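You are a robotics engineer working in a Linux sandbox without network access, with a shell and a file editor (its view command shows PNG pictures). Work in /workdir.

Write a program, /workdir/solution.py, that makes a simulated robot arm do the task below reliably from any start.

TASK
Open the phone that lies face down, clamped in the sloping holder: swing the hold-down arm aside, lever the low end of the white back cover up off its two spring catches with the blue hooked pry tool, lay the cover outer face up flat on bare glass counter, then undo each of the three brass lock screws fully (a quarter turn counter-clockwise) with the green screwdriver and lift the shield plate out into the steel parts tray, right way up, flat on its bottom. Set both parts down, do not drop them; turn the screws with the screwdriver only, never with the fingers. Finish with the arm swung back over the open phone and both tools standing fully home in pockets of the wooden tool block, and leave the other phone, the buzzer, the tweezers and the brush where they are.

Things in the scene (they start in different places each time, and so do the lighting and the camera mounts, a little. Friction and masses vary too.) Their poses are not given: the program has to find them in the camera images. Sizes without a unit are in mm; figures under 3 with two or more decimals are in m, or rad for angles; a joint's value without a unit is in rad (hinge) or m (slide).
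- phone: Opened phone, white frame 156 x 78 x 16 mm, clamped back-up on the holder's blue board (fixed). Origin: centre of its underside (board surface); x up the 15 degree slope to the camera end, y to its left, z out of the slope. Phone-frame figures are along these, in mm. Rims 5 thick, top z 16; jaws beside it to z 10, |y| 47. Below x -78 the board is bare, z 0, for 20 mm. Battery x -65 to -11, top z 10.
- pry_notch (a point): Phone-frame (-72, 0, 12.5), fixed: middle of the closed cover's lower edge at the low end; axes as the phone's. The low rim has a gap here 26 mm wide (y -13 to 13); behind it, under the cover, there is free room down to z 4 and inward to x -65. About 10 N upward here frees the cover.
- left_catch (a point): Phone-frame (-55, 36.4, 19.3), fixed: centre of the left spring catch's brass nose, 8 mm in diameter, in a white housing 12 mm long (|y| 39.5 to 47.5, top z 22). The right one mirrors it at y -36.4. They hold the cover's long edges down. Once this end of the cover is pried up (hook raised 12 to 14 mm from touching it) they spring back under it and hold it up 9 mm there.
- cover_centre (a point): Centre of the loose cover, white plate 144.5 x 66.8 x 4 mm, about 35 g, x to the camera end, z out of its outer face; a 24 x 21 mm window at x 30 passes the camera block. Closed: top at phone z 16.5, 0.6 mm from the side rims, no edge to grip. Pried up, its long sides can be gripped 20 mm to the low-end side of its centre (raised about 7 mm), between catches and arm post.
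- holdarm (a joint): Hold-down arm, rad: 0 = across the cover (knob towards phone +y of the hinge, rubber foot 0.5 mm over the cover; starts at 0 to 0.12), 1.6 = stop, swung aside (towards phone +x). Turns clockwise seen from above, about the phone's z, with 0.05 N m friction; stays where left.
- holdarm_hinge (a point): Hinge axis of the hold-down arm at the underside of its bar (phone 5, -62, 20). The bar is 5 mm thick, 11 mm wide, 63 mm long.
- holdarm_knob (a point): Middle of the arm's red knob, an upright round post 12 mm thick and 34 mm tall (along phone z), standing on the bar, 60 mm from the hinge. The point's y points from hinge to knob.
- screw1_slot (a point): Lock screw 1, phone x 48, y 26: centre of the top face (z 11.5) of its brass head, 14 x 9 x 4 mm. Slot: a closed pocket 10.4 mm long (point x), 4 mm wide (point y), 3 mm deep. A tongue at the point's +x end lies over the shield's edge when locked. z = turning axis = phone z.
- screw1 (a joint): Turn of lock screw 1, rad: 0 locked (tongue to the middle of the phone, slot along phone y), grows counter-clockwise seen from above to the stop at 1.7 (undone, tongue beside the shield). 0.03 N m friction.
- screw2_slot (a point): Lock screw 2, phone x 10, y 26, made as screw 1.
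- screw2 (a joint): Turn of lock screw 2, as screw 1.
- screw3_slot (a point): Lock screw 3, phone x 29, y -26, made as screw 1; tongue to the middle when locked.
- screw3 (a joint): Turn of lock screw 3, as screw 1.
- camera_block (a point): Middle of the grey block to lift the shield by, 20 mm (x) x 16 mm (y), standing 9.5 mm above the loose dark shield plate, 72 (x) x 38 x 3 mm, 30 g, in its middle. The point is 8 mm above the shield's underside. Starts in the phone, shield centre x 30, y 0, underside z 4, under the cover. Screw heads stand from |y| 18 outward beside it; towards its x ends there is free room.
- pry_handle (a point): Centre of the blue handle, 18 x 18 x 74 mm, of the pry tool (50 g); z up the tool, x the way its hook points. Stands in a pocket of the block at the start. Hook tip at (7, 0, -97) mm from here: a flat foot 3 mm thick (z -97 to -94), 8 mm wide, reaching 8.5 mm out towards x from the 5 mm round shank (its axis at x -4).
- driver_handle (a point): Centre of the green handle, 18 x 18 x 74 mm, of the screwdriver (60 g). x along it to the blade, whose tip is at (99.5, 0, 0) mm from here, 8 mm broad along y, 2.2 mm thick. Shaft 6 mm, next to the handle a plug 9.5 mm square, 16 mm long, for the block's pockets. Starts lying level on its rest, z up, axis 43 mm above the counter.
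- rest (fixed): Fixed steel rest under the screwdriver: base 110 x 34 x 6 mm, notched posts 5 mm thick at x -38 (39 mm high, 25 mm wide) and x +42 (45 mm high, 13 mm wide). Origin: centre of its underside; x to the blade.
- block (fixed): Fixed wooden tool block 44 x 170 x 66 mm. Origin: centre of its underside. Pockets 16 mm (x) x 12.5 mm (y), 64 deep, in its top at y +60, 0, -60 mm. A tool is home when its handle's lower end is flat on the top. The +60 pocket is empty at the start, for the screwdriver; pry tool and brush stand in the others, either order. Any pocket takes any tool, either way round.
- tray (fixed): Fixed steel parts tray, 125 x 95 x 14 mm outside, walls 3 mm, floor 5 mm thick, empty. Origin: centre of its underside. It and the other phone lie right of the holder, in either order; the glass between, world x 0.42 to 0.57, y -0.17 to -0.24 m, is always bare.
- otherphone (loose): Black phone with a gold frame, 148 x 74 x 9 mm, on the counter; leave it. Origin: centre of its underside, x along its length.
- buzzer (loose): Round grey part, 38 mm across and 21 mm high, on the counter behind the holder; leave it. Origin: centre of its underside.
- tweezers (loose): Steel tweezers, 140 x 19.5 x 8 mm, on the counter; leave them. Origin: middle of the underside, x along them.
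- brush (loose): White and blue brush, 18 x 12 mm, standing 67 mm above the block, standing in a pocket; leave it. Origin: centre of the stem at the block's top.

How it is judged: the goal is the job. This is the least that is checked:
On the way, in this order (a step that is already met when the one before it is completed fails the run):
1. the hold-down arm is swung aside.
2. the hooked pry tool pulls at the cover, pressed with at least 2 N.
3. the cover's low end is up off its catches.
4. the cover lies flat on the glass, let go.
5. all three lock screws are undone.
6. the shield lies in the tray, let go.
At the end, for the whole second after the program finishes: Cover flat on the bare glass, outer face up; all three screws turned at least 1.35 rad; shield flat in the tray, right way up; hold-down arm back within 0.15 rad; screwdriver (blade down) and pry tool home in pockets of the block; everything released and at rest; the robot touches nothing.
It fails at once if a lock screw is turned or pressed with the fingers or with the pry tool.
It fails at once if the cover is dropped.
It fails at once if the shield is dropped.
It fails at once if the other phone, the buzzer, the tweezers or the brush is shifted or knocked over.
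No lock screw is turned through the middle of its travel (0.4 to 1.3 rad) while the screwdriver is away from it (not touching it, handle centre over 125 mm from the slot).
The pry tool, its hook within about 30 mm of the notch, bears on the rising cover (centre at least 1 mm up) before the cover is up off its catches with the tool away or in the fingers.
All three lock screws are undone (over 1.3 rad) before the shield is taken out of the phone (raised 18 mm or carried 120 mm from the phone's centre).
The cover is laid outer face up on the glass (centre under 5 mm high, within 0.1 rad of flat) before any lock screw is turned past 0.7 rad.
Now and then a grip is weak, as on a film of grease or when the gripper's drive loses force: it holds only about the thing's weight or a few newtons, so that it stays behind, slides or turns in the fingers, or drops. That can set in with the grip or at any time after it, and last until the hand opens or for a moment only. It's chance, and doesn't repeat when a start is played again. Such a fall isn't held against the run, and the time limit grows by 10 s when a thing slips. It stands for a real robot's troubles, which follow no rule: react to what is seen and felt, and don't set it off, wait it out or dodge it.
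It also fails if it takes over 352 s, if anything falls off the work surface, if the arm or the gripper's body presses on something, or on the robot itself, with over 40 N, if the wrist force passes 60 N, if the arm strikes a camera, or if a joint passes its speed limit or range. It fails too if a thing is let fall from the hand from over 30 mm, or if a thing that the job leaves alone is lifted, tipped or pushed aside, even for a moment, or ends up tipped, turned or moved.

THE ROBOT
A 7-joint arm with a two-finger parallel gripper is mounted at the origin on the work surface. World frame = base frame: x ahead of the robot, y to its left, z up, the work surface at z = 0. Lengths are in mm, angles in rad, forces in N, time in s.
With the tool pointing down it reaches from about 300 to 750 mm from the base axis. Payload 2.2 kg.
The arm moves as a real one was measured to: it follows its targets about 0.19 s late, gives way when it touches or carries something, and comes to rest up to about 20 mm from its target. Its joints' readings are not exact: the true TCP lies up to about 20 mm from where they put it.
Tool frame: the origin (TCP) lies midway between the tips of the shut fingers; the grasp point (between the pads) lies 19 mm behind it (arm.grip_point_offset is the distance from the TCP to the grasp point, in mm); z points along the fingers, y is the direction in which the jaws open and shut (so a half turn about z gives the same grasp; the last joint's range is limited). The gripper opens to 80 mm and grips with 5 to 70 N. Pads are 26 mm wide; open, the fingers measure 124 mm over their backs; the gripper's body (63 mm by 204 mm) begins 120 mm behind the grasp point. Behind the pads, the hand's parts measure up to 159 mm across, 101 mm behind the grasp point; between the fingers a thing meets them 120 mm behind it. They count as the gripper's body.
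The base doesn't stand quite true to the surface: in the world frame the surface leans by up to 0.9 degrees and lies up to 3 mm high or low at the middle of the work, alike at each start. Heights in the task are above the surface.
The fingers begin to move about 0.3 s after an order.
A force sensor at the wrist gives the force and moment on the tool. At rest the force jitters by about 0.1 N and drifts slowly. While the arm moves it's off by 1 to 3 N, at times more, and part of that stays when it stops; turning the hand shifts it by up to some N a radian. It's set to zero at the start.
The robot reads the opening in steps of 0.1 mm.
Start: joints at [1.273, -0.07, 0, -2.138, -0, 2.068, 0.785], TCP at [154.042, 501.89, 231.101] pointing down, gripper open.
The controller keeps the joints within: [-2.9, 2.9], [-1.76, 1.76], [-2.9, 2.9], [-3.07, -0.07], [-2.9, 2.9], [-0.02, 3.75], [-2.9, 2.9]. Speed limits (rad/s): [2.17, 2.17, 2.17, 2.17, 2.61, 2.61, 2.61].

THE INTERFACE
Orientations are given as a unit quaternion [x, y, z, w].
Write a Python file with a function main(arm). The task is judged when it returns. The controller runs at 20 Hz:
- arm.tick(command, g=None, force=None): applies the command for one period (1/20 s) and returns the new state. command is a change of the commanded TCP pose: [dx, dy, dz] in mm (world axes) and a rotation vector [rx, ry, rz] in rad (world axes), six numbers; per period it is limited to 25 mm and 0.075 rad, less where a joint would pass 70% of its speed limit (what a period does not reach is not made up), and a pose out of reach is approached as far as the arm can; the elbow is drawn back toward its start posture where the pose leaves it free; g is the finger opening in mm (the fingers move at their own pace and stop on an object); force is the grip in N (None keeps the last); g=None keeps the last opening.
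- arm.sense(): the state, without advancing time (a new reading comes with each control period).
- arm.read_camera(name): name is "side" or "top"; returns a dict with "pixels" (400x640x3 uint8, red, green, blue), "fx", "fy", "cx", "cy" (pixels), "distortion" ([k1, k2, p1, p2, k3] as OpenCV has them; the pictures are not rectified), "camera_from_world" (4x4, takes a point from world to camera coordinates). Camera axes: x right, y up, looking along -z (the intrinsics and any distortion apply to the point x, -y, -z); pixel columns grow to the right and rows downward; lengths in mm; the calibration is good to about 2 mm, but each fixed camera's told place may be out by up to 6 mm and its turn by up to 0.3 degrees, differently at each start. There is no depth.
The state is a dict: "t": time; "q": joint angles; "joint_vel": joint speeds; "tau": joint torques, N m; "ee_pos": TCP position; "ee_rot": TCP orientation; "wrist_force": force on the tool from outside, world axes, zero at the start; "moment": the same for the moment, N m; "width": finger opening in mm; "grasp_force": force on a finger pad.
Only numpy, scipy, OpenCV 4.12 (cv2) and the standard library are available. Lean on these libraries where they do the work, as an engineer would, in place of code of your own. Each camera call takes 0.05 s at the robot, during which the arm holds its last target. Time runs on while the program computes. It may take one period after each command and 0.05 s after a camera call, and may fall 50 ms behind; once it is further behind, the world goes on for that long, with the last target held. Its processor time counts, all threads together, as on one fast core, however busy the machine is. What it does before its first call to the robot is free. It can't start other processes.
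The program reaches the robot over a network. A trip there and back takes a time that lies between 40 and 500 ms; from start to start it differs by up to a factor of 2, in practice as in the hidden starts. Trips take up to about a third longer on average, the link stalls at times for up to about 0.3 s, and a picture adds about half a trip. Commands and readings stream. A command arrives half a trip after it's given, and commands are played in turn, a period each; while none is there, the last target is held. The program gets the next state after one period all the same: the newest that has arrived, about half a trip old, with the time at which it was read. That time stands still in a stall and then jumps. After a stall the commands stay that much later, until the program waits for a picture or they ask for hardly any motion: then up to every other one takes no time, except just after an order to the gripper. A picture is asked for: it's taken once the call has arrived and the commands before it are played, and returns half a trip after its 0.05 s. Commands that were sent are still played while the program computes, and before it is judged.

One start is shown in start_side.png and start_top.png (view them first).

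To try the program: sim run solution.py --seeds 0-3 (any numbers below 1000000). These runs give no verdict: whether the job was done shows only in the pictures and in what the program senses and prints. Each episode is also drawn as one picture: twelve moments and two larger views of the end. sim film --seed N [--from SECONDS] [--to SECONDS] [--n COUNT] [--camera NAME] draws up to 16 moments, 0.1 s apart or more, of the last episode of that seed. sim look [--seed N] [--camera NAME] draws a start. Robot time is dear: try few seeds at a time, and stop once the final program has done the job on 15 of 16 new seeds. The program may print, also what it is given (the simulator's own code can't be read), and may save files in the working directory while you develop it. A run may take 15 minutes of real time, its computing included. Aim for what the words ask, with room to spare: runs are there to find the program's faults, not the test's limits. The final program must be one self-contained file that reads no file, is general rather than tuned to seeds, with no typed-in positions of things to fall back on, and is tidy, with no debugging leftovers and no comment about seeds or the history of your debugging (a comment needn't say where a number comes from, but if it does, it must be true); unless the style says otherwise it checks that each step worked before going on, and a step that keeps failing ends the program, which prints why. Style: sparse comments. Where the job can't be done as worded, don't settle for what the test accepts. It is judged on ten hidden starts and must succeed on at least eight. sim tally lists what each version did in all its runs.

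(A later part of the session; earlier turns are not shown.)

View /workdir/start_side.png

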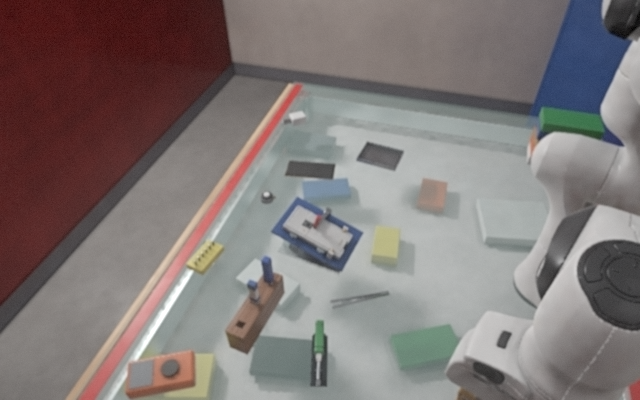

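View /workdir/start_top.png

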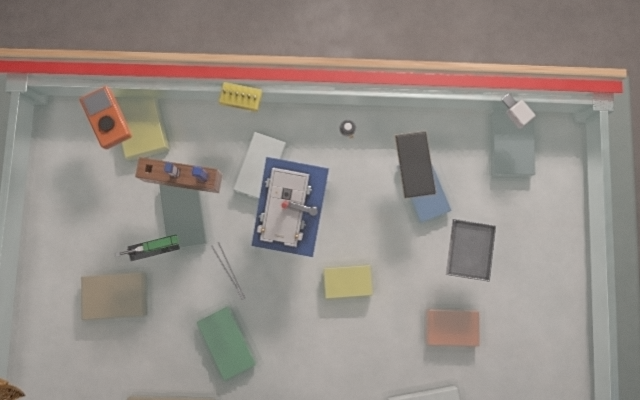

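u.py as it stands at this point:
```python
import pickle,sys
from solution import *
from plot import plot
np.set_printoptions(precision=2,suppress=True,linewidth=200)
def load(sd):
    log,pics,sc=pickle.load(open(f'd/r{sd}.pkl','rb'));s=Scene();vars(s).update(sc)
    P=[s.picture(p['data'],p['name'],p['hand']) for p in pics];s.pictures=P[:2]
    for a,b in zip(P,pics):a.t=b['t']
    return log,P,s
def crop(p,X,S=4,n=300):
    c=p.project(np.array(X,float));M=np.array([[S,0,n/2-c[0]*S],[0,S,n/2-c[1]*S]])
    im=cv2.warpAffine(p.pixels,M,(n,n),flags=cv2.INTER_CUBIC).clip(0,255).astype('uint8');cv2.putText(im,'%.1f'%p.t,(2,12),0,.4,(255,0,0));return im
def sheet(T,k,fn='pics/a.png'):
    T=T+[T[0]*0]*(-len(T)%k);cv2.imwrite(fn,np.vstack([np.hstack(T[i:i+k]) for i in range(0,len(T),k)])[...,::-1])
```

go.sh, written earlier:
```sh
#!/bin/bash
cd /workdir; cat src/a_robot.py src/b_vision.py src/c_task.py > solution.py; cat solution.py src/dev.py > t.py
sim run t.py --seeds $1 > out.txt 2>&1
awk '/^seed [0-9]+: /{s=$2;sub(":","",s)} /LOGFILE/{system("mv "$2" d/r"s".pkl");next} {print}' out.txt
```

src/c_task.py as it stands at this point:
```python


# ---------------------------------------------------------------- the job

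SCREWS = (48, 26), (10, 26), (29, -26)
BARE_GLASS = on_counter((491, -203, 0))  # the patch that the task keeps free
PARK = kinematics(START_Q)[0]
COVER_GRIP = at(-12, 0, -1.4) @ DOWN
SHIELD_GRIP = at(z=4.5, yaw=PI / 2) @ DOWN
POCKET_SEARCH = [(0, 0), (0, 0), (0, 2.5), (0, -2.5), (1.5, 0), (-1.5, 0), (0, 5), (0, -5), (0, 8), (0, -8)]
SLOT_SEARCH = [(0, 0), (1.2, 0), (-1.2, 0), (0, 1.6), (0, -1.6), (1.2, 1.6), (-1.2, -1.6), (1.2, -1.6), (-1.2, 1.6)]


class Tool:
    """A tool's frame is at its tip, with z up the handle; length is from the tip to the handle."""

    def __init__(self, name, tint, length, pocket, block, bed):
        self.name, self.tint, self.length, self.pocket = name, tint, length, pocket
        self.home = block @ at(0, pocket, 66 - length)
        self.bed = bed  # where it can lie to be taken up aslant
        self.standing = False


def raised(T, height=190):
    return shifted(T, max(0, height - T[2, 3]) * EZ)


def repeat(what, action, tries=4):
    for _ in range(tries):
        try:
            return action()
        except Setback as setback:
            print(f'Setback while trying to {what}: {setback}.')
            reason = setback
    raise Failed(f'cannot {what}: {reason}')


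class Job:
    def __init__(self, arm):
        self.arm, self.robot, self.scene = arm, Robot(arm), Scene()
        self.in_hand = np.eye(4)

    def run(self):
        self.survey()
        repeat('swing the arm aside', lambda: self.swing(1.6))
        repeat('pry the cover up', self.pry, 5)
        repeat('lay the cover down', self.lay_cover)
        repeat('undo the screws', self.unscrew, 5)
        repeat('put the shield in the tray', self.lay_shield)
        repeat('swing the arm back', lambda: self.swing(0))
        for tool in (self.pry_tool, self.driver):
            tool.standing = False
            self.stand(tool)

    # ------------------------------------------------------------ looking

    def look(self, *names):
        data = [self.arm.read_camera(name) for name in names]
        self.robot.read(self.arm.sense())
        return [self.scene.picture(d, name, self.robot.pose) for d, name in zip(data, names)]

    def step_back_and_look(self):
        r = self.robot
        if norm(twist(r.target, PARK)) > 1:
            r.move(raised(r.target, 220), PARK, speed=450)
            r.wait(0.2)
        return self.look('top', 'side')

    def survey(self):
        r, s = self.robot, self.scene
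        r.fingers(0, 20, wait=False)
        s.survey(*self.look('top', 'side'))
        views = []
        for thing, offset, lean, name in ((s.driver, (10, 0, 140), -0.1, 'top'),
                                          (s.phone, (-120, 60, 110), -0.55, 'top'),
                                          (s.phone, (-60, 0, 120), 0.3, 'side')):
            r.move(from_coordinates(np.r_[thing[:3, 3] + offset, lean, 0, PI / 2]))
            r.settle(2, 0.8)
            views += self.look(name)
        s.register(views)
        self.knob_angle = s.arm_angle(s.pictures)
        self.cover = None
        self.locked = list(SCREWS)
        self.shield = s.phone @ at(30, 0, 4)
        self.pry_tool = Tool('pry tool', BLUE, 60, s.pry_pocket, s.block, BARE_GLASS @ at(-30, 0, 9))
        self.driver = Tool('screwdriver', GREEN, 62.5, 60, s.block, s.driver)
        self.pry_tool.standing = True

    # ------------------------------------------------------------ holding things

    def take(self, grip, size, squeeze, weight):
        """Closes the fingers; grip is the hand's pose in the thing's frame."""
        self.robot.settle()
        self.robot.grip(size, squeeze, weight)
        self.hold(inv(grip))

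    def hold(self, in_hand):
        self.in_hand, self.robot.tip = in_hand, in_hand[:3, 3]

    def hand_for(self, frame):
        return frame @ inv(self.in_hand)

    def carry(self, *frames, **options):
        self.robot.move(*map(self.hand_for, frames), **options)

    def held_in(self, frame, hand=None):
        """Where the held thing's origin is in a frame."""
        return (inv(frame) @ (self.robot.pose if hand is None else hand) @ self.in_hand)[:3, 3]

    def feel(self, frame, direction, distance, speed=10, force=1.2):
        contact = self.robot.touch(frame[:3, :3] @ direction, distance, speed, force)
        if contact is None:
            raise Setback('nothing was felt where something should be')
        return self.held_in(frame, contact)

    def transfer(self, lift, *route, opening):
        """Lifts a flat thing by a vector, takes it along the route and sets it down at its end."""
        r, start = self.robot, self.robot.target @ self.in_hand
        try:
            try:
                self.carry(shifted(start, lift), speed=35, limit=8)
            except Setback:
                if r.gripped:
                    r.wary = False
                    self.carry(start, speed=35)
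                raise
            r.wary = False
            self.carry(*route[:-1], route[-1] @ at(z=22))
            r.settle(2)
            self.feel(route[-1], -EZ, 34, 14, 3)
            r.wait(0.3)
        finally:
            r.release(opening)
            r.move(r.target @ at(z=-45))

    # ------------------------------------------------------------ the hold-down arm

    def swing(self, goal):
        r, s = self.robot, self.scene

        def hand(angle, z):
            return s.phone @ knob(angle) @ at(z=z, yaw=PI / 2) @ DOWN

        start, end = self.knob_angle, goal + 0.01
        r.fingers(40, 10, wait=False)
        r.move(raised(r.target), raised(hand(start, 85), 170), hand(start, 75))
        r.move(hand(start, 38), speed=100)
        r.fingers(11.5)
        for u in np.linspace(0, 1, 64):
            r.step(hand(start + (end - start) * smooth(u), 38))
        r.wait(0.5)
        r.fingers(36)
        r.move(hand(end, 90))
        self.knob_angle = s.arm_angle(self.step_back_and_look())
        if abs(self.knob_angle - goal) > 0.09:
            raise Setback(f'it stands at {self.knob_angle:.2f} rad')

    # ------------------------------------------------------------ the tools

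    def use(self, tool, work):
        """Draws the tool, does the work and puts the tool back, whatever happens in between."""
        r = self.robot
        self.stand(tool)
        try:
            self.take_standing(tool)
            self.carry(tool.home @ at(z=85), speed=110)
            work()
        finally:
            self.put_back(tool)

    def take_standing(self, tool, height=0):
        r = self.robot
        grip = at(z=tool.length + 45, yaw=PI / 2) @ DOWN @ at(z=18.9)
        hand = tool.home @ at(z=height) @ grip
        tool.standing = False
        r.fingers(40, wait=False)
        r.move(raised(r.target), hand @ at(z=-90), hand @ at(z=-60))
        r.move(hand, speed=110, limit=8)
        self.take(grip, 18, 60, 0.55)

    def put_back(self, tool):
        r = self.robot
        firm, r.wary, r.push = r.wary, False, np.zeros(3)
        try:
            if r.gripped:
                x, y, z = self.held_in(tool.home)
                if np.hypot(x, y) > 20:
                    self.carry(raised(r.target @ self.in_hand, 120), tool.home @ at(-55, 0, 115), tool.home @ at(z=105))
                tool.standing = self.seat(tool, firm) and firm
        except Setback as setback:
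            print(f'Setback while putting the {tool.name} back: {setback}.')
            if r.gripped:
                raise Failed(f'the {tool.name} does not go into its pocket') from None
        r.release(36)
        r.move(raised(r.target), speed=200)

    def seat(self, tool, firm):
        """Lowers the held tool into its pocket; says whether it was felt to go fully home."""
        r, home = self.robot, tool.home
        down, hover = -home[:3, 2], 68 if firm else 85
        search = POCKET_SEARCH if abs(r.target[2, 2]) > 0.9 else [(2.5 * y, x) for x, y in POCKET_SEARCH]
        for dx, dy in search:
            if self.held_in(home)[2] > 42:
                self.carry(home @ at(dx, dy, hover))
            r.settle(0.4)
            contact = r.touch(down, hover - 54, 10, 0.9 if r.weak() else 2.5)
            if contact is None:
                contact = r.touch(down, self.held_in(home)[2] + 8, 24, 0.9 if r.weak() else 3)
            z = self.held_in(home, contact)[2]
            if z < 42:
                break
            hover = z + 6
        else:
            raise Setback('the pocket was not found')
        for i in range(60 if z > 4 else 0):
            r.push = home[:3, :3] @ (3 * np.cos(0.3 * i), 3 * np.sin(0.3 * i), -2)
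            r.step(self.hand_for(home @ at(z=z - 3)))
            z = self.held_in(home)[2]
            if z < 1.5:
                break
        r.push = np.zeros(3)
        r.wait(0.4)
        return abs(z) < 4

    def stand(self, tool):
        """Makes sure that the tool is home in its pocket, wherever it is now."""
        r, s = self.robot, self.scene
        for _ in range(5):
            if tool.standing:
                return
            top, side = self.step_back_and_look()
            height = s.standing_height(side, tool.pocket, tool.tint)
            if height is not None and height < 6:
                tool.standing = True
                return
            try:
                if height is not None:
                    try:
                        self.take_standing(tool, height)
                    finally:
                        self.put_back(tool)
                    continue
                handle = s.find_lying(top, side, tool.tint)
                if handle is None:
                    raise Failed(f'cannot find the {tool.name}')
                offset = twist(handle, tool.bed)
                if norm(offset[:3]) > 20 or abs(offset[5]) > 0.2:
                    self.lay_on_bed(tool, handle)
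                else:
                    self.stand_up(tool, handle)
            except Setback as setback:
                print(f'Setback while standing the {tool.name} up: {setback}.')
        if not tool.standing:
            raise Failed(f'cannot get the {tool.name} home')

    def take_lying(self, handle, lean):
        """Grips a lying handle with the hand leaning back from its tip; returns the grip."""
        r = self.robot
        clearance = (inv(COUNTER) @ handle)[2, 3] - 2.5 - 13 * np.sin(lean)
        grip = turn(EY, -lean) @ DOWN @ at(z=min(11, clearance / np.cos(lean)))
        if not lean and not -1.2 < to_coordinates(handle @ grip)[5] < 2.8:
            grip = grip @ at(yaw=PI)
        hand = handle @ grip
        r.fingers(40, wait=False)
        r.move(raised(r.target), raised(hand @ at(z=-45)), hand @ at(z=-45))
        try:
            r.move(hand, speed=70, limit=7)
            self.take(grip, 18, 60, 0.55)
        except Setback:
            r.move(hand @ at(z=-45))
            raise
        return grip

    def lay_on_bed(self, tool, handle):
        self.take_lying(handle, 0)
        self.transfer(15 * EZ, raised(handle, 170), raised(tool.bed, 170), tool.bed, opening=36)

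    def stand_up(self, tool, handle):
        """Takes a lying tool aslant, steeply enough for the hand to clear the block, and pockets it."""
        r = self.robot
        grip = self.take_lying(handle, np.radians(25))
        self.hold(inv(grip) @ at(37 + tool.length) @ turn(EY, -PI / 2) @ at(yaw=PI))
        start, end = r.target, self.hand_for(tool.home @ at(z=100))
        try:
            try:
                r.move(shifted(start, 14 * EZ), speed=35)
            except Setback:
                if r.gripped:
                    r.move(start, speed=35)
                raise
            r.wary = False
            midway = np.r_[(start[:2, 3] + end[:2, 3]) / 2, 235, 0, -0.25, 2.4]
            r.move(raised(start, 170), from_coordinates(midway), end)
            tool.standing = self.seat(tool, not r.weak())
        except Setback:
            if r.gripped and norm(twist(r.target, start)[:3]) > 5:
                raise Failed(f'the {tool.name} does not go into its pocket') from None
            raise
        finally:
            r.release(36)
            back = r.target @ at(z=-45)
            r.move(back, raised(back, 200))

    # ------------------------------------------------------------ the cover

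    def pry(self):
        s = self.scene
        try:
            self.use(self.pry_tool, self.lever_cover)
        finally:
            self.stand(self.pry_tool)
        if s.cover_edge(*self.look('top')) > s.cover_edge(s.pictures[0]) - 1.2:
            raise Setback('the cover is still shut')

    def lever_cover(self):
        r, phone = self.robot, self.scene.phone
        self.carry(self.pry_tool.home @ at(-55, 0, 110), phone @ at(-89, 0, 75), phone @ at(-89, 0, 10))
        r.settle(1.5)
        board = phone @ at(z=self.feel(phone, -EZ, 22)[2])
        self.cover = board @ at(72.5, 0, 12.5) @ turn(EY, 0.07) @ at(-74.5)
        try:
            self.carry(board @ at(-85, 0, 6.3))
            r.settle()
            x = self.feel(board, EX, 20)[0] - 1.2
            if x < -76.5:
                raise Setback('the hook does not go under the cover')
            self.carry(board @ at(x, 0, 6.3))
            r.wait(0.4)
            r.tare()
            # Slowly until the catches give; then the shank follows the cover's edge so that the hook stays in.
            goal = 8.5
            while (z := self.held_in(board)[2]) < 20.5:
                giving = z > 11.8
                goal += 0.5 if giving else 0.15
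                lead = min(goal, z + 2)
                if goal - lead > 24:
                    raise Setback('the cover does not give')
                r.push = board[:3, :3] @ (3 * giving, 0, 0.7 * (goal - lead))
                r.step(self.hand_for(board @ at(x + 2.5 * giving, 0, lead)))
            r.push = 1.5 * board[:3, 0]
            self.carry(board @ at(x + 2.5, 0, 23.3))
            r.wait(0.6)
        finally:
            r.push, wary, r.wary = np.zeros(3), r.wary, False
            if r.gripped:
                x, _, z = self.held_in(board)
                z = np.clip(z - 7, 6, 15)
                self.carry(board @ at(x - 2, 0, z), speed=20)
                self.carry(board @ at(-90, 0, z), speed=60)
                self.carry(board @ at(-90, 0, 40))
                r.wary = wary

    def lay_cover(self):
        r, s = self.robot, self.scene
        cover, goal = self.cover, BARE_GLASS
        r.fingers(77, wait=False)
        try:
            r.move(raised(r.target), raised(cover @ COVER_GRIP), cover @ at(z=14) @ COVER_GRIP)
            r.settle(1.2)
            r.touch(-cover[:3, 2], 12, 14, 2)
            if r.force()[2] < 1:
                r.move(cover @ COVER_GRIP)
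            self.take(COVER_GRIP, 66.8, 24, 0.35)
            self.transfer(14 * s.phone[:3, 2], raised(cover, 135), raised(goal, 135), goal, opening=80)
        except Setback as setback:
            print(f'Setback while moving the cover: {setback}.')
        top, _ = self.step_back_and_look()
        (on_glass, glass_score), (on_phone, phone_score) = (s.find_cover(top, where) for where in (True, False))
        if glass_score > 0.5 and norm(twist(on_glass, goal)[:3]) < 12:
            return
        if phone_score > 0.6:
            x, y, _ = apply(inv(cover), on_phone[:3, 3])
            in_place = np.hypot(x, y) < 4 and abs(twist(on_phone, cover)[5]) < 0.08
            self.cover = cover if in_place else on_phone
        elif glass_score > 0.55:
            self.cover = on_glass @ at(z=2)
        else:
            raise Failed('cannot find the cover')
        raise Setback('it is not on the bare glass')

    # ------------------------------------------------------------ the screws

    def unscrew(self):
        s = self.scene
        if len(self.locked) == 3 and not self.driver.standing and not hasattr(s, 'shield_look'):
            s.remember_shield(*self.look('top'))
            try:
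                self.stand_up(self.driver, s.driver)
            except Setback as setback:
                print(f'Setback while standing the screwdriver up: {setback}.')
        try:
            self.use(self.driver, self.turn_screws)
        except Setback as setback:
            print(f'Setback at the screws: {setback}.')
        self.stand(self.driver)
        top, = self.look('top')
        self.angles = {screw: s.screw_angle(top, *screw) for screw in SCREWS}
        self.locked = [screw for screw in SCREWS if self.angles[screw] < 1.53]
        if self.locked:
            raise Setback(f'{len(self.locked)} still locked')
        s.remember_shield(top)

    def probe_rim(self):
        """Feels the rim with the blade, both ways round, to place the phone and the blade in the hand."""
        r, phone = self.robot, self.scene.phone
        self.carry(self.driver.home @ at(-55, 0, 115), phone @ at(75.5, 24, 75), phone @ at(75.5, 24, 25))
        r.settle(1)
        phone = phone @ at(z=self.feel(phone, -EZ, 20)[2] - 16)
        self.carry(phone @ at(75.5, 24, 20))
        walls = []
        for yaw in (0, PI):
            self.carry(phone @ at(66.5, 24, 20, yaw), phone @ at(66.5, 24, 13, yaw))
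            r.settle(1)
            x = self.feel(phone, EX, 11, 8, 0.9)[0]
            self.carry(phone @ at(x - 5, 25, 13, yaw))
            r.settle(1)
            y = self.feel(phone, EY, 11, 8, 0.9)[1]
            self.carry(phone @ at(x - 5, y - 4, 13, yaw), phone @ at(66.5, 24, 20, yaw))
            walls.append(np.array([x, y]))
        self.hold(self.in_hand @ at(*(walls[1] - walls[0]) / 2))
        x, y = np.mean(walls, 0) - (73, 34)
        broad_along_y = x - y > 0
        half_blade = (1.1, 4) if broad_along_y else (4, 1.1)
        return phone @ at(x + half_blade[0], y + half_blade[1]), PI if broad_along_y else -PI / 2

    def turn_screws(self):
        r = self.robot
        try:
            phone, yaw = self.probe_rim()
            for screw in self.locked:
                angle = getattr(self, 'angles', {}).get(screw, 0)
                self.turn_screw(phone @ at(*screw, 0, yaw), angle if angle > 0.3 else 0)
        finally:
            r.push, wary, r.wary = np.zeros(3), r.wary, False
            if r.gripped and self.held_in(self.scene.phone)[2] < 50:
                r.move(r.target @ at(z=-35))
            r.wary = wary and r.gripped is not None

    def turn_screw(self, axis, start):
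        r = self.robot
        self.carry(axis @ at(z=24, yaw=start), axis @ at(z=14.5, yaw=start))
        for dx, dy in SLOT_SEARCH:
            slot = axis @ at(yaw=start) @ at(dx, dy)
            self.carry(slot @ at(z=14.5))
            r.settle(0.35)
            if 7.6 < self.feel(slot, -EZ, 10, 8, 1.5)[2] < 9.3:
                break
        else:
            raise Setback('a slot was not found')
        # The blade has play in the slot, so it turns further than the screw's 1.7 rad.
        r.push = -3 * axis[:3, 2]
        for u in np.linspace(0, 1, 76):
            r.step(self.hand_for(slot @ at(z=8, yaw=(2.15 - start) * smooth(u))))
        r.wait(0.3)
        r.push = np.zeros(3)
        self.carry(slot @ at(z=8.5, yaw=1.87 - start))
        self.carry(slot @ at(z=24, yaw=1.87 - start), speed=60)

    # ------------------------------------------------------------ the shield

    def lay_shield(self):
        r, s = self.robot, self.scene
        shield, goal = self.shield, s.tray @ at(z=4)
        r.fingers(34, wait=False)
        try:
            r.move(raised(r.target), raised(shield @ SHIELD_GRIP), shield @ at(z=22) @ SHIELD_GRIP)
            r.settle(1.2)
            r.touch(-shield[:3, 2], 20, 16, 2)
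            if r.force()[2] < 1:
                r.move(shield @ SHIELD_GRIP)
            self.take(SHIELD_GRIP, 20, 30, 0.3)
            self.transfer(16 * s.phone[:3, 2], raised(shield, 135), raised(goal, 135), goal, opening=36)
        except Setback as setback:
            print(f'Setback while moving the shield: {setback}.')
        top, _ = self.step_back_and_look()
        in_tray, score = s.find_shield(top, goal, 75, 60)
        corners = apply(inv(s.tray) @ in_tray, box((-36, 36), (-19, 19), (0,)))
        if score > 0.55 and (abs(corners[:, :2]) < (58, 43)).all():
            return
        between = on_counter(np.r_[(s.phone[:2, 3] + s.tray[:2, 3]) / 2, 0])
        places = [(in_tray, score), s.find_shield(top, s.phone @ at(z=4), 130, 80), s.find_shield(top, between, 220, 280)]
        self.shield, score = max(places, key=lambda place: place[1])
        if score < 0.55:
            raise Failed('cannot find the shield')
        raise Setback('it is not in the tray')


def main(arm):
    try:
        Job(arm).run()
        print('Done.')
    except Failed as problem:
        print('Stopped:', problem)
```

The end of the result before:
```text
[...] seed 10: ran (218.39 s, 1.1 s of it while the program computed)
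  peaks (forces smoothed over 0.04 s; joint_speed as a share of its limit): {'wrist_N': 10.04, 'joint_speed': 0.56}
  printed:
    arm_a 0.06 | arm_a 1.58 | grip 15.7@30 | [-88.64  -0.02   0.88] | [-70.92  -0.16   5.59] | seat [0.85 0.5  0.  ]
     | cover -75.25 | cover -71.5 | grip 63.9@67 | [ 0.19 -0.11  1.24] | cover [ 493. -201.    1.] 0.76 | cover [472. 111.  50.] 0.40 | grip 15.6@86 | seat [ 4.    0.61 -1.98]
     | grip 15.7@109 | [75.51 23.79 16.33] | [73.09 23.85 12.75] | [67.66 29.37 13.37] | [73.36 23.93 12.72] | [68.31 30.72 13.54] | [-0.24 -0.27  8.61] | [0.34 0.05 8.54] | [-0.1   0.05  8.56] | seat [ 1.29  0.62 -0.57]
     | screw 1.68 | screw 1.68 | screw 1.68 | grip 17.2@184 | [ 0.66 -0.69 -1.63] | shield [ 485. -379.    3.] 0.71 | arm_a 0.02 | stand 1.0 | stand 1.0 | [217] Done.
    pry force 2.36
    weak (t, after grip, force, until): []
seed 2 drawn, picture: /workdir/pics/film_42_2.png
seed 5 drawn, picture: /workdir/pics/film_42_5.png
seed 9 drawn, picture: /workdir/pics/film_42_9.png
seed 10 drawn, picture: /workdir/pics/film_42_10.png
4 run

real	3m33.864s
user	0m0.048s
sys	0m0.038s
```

```bash
cd /workdir; python3 - <<'E'
from u import *
log,P,s=load(2);home=s.block@at(0,60,3.5)
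L=[l for l in log if '<seat<stand_up' in l['tag']]
for l in L[::4]:print(l['t'],l['tag'][5:16],apply(inv(home)@l['P'],l['tip']),apply(inv(home)@l['T'],l['tip']),l['wrist_force']-l['zero'])
home=s.block@at(0,s.pry_pocket,6)
L=[l for l in log if '<seat<put_back<use<pry' in l['tag']]
for l in L[::6]:print(l['t'],l['tag'][5:16],apply(inv(home)@l['P'],l['tip']),apply(inv(home)@l['T'],l['tip']),l['wrist_force']-l['zero'])
E
sed -i 's/(2.15 - start)/(2.25 - start)/; s/1.87 - start/1.9 - start/g' src/c_task.py; time ./go.sh 11-18
```

```text
seed 11: ran (216.23 s, 1.3 s of it while the program computed)
  peaks (forces smoothed over 0.04 s; joint_speed as a share of its limit): {'wrist_N': 9.83, 'joint_speed': 0.48}
  printed:
    arm_a 0.1 | arm_a 1.58 | grip 15.7@29 | [-88.23   0.19   0.72] | [-71.5   -0.27   5.53] | seat [ 1.75  0.87 -0.46]
     | cover -74.5 | cover -73.0 | grip 63.9@66 | [ 0.26 -0.15  1.3 ] | cover [ 493. -201.    1.] 0.76 | cover [628.  85.  85.] 0.44 | grip 15.6@85 | seat [ 4.86  1.02 -1.51]
     | grip 15.7@108 | [75.26 23.95 16.57] | [72.71 23.58 12.67] | [67.2  28.8  13.36] | [72.9  24.81 12.71] | [67.62 31.22 13.41] | [-0.19 -0.04  8.52] | [ 0.02 -0.66  8.53] | [-0.09 -0.25  8.56] | seat [ 1.7   1.37 -0.41]
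     | screw 1.74 | screw 1.74 | screw 1.74 | grip 17.2@183 | [ 0.95 -0.18 -2.09] | shield [ 664. -247.    5.] 0.72 | arm_a 0.04 | stand 1.0 | stand 2.5 | [215] Done.
    pry force 2.60
    weak (t, after grip, force, until): []
seed 12: ran (219.82 s, 1.24 s of it while the program computed)
  peaks (forces smoothed over 0.04 s; joint_speed as a share of its limit): {'wrist_N': 7.22, 'joint_speed': 0.51}
  printed:
    arm_a 0.08 | arm_a 1.56 | [29] The grip feels weak; taking it again.
    grip 15.0@31 | [-88.77  -0.05   0.64] | [-71.78  -0.14   5.33] | seat [ 0.54  0.51 -0.67]
     | cover -75.0 | cover -73.75 | grip 60.6@69 | [ 0.31 -0.17  0.97] | cover [ 493. -201.    1.] 0.86 | cover [670.  63.  91.] 0.39 | grip 14.3@89 | seat [ 5.28  0.15 -1.81]
     | grip 15.0@112 | [74.99 23.92 16.93] | [72.06 23.9  12.85] | [67.1  28.97 13.46] | [72.37 24.   12.7 ] | [66.82 29.06 13.39] | [-0.43  0.01  8.57] | [ 0.2  -0.62  8.52] | [ 0.07 -0.06  8.56] | seat [ 1.29  0.11 -0.06]
     | screw 1.68 | screw 1.68 | screw 1.74 | grip 14.6@187 | [ 0.84 -0.49 -2.25] | shield [ 653. -259.    5.] 0.77 | arm_a 0.04 | stand -1.0 | stand -2.0 | [218] Done.
    pry force 2.71
    weak (t, after grip, force, until): []
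seed 13: ran (231.22 s, 1.35 s of it while the program computed)
  peaks (forces smoothed over 0.04 s; joint_speed as a share of its limit): {'wrist_N': 7.81, 'joint_speed': 0.59}
  printed:
    arm_a 0.08 | arm_a 1.56 | grip 15.7@31 | [-88.93  -0.08   0.99] | [-71.59  -0.57   5.12] | seat [0.78 0.45 0.02]
     | cover -75.25 | cover -72.25 | grip 63.9@69 | [ 0.23 -0.11  1.27] | cover [ 493. -204.    1.] 0.76 | cover [698.  88.  99.] 0.40 | [88] The grip feels weak; taking it again.
    grip 14.1@90 | seat [-2.01  1.02  0.21]
     | grip 15.0@121 | [75.09 23.95 16.7 ] | [72.58 23.6  12.72] | [67.3  29.29 13.33] | [72.58 23.04 12.79] | [67.6  30.72 13.11] | [-0.13  0.13  8.42] | [ 0.31 -0.6   8.55] | [ 0.08 -0.15  8.6 ] | seat [ 1.24  0.66 -0.18]
     | screw 1.71 | screw 1.71 | screw 1.68 | grip 14.6@198 | [ 0.53 -0.59 -2.11] | shield [ 456. -379.    3.] 0.82 | arm_a 0.04 | stand 0.5 | stand -1.0 | [230] Done.
    pry force 3.55
    weak (t, after grip, force, until): [[91.6, 1.2, 6.4, 91.6]]
seed 14: ran (238.55 s, 1.28 s of it while the program computed)
  peaks (forces smoothed over 0.04 s; joint_speed as a share of its limit): {'wrist_N': 7.44, 'joint_speed': 0.49}
  printed:
    arm_a 0.04 | arm_a 1.56 | grip 15.7@28 | seat [0.8  0.37 3.64]
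     | stand -0.5 | [45] Setback while trying to pry the cover up: the grip went weak.
    grip 15.0@52 | [-88.33   0.06   0.52] | [-71.54   0.05   6.6 ] | seat [ 0.85  0.48 -0.34]
     | cover -75.5 | cover -72.25 | grip 60.6@89 | [ 0.26 -0.16  0.98] | cover [ 493. -201.    1.] 0.78 | cover [631. 104.  92.] 0.43 | grip 14.1@109 | seat [ 4.53  0.73 -1.23]
     | grip 15.0@132 | [75.39 23.8  16.64] | [72.49 23.88 12.67] | [67.6  28.92 13.46] | [73.12 23.94 12.67] | [67.65 30.44 13.4 ] | [0.38 0.38 8.52] | [-0.02  0.1   8.57] | [-0.16  0.47  8.6 ] | seat [ 0.37  0.32 -0.29]
     | screw 1.68 | screw 1.68 | screw 1.71 | grip 14.6@205 | [ 0.55 -0.66 -2.05] | shield [ 454. -360.    3.] 0.86 | arm_a 0.04 | stand -1.0 | stand -0.5 | [237] Done.
    pry force 2.80
    weak (t, after grip, force, until): [[30.8, 2.3, 4.1, 31.0]]
seed 15: ran (11.55 s, 0.6 s of it while the program computed)
  peaks (forces smoothed over 0.04 s; joint_speed as a share of its limit): {'wrist_N': 0.8, 'joint_speed': 0.31}
  printed:
    [10] Stopped: the pictures do not agree with the model of the scene
    weak (t, after grip, force, until): []
seed 16: ran (216.77 s, 1.13 s of it while the program computed)
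  peaks (forces smoothed over 0.04 s; joint_speed as a share of its limit): {'wrist_N': 9.43, 'joint_speed': 0.63}
  printed:
    arm_a 0.0 | arm_a 1.58 | grip 15.7@30 | [-88.17  -0.02   0.8 ] | [-71.4    0.1    5.48] | seat [ 1.26 -0.07 -0.52]
     | cover -75.5 | cover -73.25 | grip 63.9@66 | [ 0.26 -0.16  1.29] | cover [ 493. -204.    1.] 0.84 | cover [661.  65.  98.] 0.39 | grip 15.6@85 | seat [ 3.5   0.83 -0.77]
     | grip 15.7@108 | [75.35 23.79 16.74] | [72.7  24.02 12.66] | [67.19 29.27 13.23] | [72.96 24.   12.69] | [67.46 30.58 13.32] | [-0.   -0.01  8.55] | [-0.38  0.02  8.54] | [ 0.02 -0.03  8.57] | seat [1.23 0.56 0.02]
     | screw 1.68 | screw 1.68 | screw 1.71 | grip 17.2@184 | [ 0.71 -0.69 -1.94] | shield [ 478. -383.    3.] 0.79 | arm_a 0.02 | stand -16.0 | stand -2.0 | [215] Done.
    pry force 2.92
    weak (t, after grip, force, until): []
seed 17: ran (219.05 s, 1.18 s of it while the program computed)
  peaks (forces smoothed over 0.04 s; joint_speed as a share of its limit): {'wrist_N': 9.98, 'joint_speed': 0.6}
  printed:
    arm_a 0.04 | arm_a 1.56 | grip 15.7@30 | [-88.93   0.04   0.78] | [-71.05  -0.4    5.44] | seat [ 1.34  0.3  -0.45]
     | cover -75.0 | cover -72.25 | grip 63.9@67 | [ 0.22 -0.14  1.27] | cover [ 493. -201.    1.] 0.62 | cover [633.  88.  92.] 0.46 | grip 15.6@87 | seat [ 4.81  1.17 -2.07]
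     | grip 15.7@110 | [75.47 23.9  16.52] | [73.03 23.82 12.69] | [67.96 29.07 13.42] | [73.3  23.68 12.68] | [68.15 30.96 13.05] | [-0.03  0.27  8.57] | [-0.09  0.13  8.57] | [-0.08 -0.2   8.59] | seat [ 1.36  0.62 -0.29]
     | screw 1.71 | screw 1.68 | screw 1.68 | grip 17.2@185 | [ 0.68 -0.61 -1.68] | shield [ 499. -373.    4.] 0.83 | arm_a 0.04 | stand -1.0 | stand 1.5 | [217] Done.
    pry force 2.54
    weak (t, after grip, force, until): []
seed 18: ran (254.52 s, 1.32 s of it while the program computed)
  peaks (forces smoothed over 0.04 s; joint_speed as a share of its limit): {'wrist_N': 8.2, 'joint_speed': 0.59}
  printed:
    arm_a 0.08 | arm_a 1.56 | grip 15.7@30 | [-89.02  -0.07   0.93] | [-71.66   0.44   5.12] | seat [ 1.1   0.66 -0.23]
     | cover -74.5 | cover -73.0 | grip 63.9@68 | [ 0.64 -0.34  1.29] | cover [ 496. -201.    1.] 0.82 | cover [577.  73.  74.] 0.41 | grip 15.6@89 | seat [ 3.88  0.27 -1.78]
     | grip 15.7@112 | seat [1.22 0.45 3.3 ]
     | [132] Setback at the screws: the grip went weak.
    stand 0.5 | screw -0.0 | screw -0.0 | screw -0.0 | [136] Setback while trying to undo the screws: 3 still locked.
    [142] The grip feels weak; taking it again.
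    grip 15.0@144 | [75.27 23.92 16.74] | [72.51 24.2  12.68] | [67.05 29.11 13.22] | [72.5  24.13 12.7 ] | [67.67 30.28 12.87] | [-0.07 -0.1   8.53] | [ 0.11 -0.03  8.55] | [-0.   -0.04  8.57] | seat [ 1.77  0.93 -0.04]
     | screw 1.68 | screw 1.68 | screw 1.71 | grip 14.3@220 | [ 0.85 -0.43 -2.28] | shield [ 665. -253.    5.] 0.68 | arm_a 0.04 | stand -1.0 | stand 0.0 | [253] Done.
    pry force 2.31
    weak (t, after grip, force, until): [[117.9, 6.0, 4.1, 118.0], [223.0, 2.5, 19.8, 228.1]]
seed 11 drawn, picture: /workdir/pics/film_50_11.png
seed 12 drawn, picture: /workdir/pics/film_50_12.png
seed 13 drawn, picture: /workdir/pics/film_50_13.png
seed 14 drawn, picture: /workdir/pics/film_50_14.png
seed 15 drawn, picture: /workdir/pics/film_50_15.png
seed 16 drawn, picture: /workdir/pics/film_50_16.png
seed 17 drawn, picture: /workdir/pics/film_50_17.png
seed 18 drawn, picture: /workdir/pics/film_50_18.png
8 run

real	7m30.079s
user	0m0.065s
sys	0m0.030s
```

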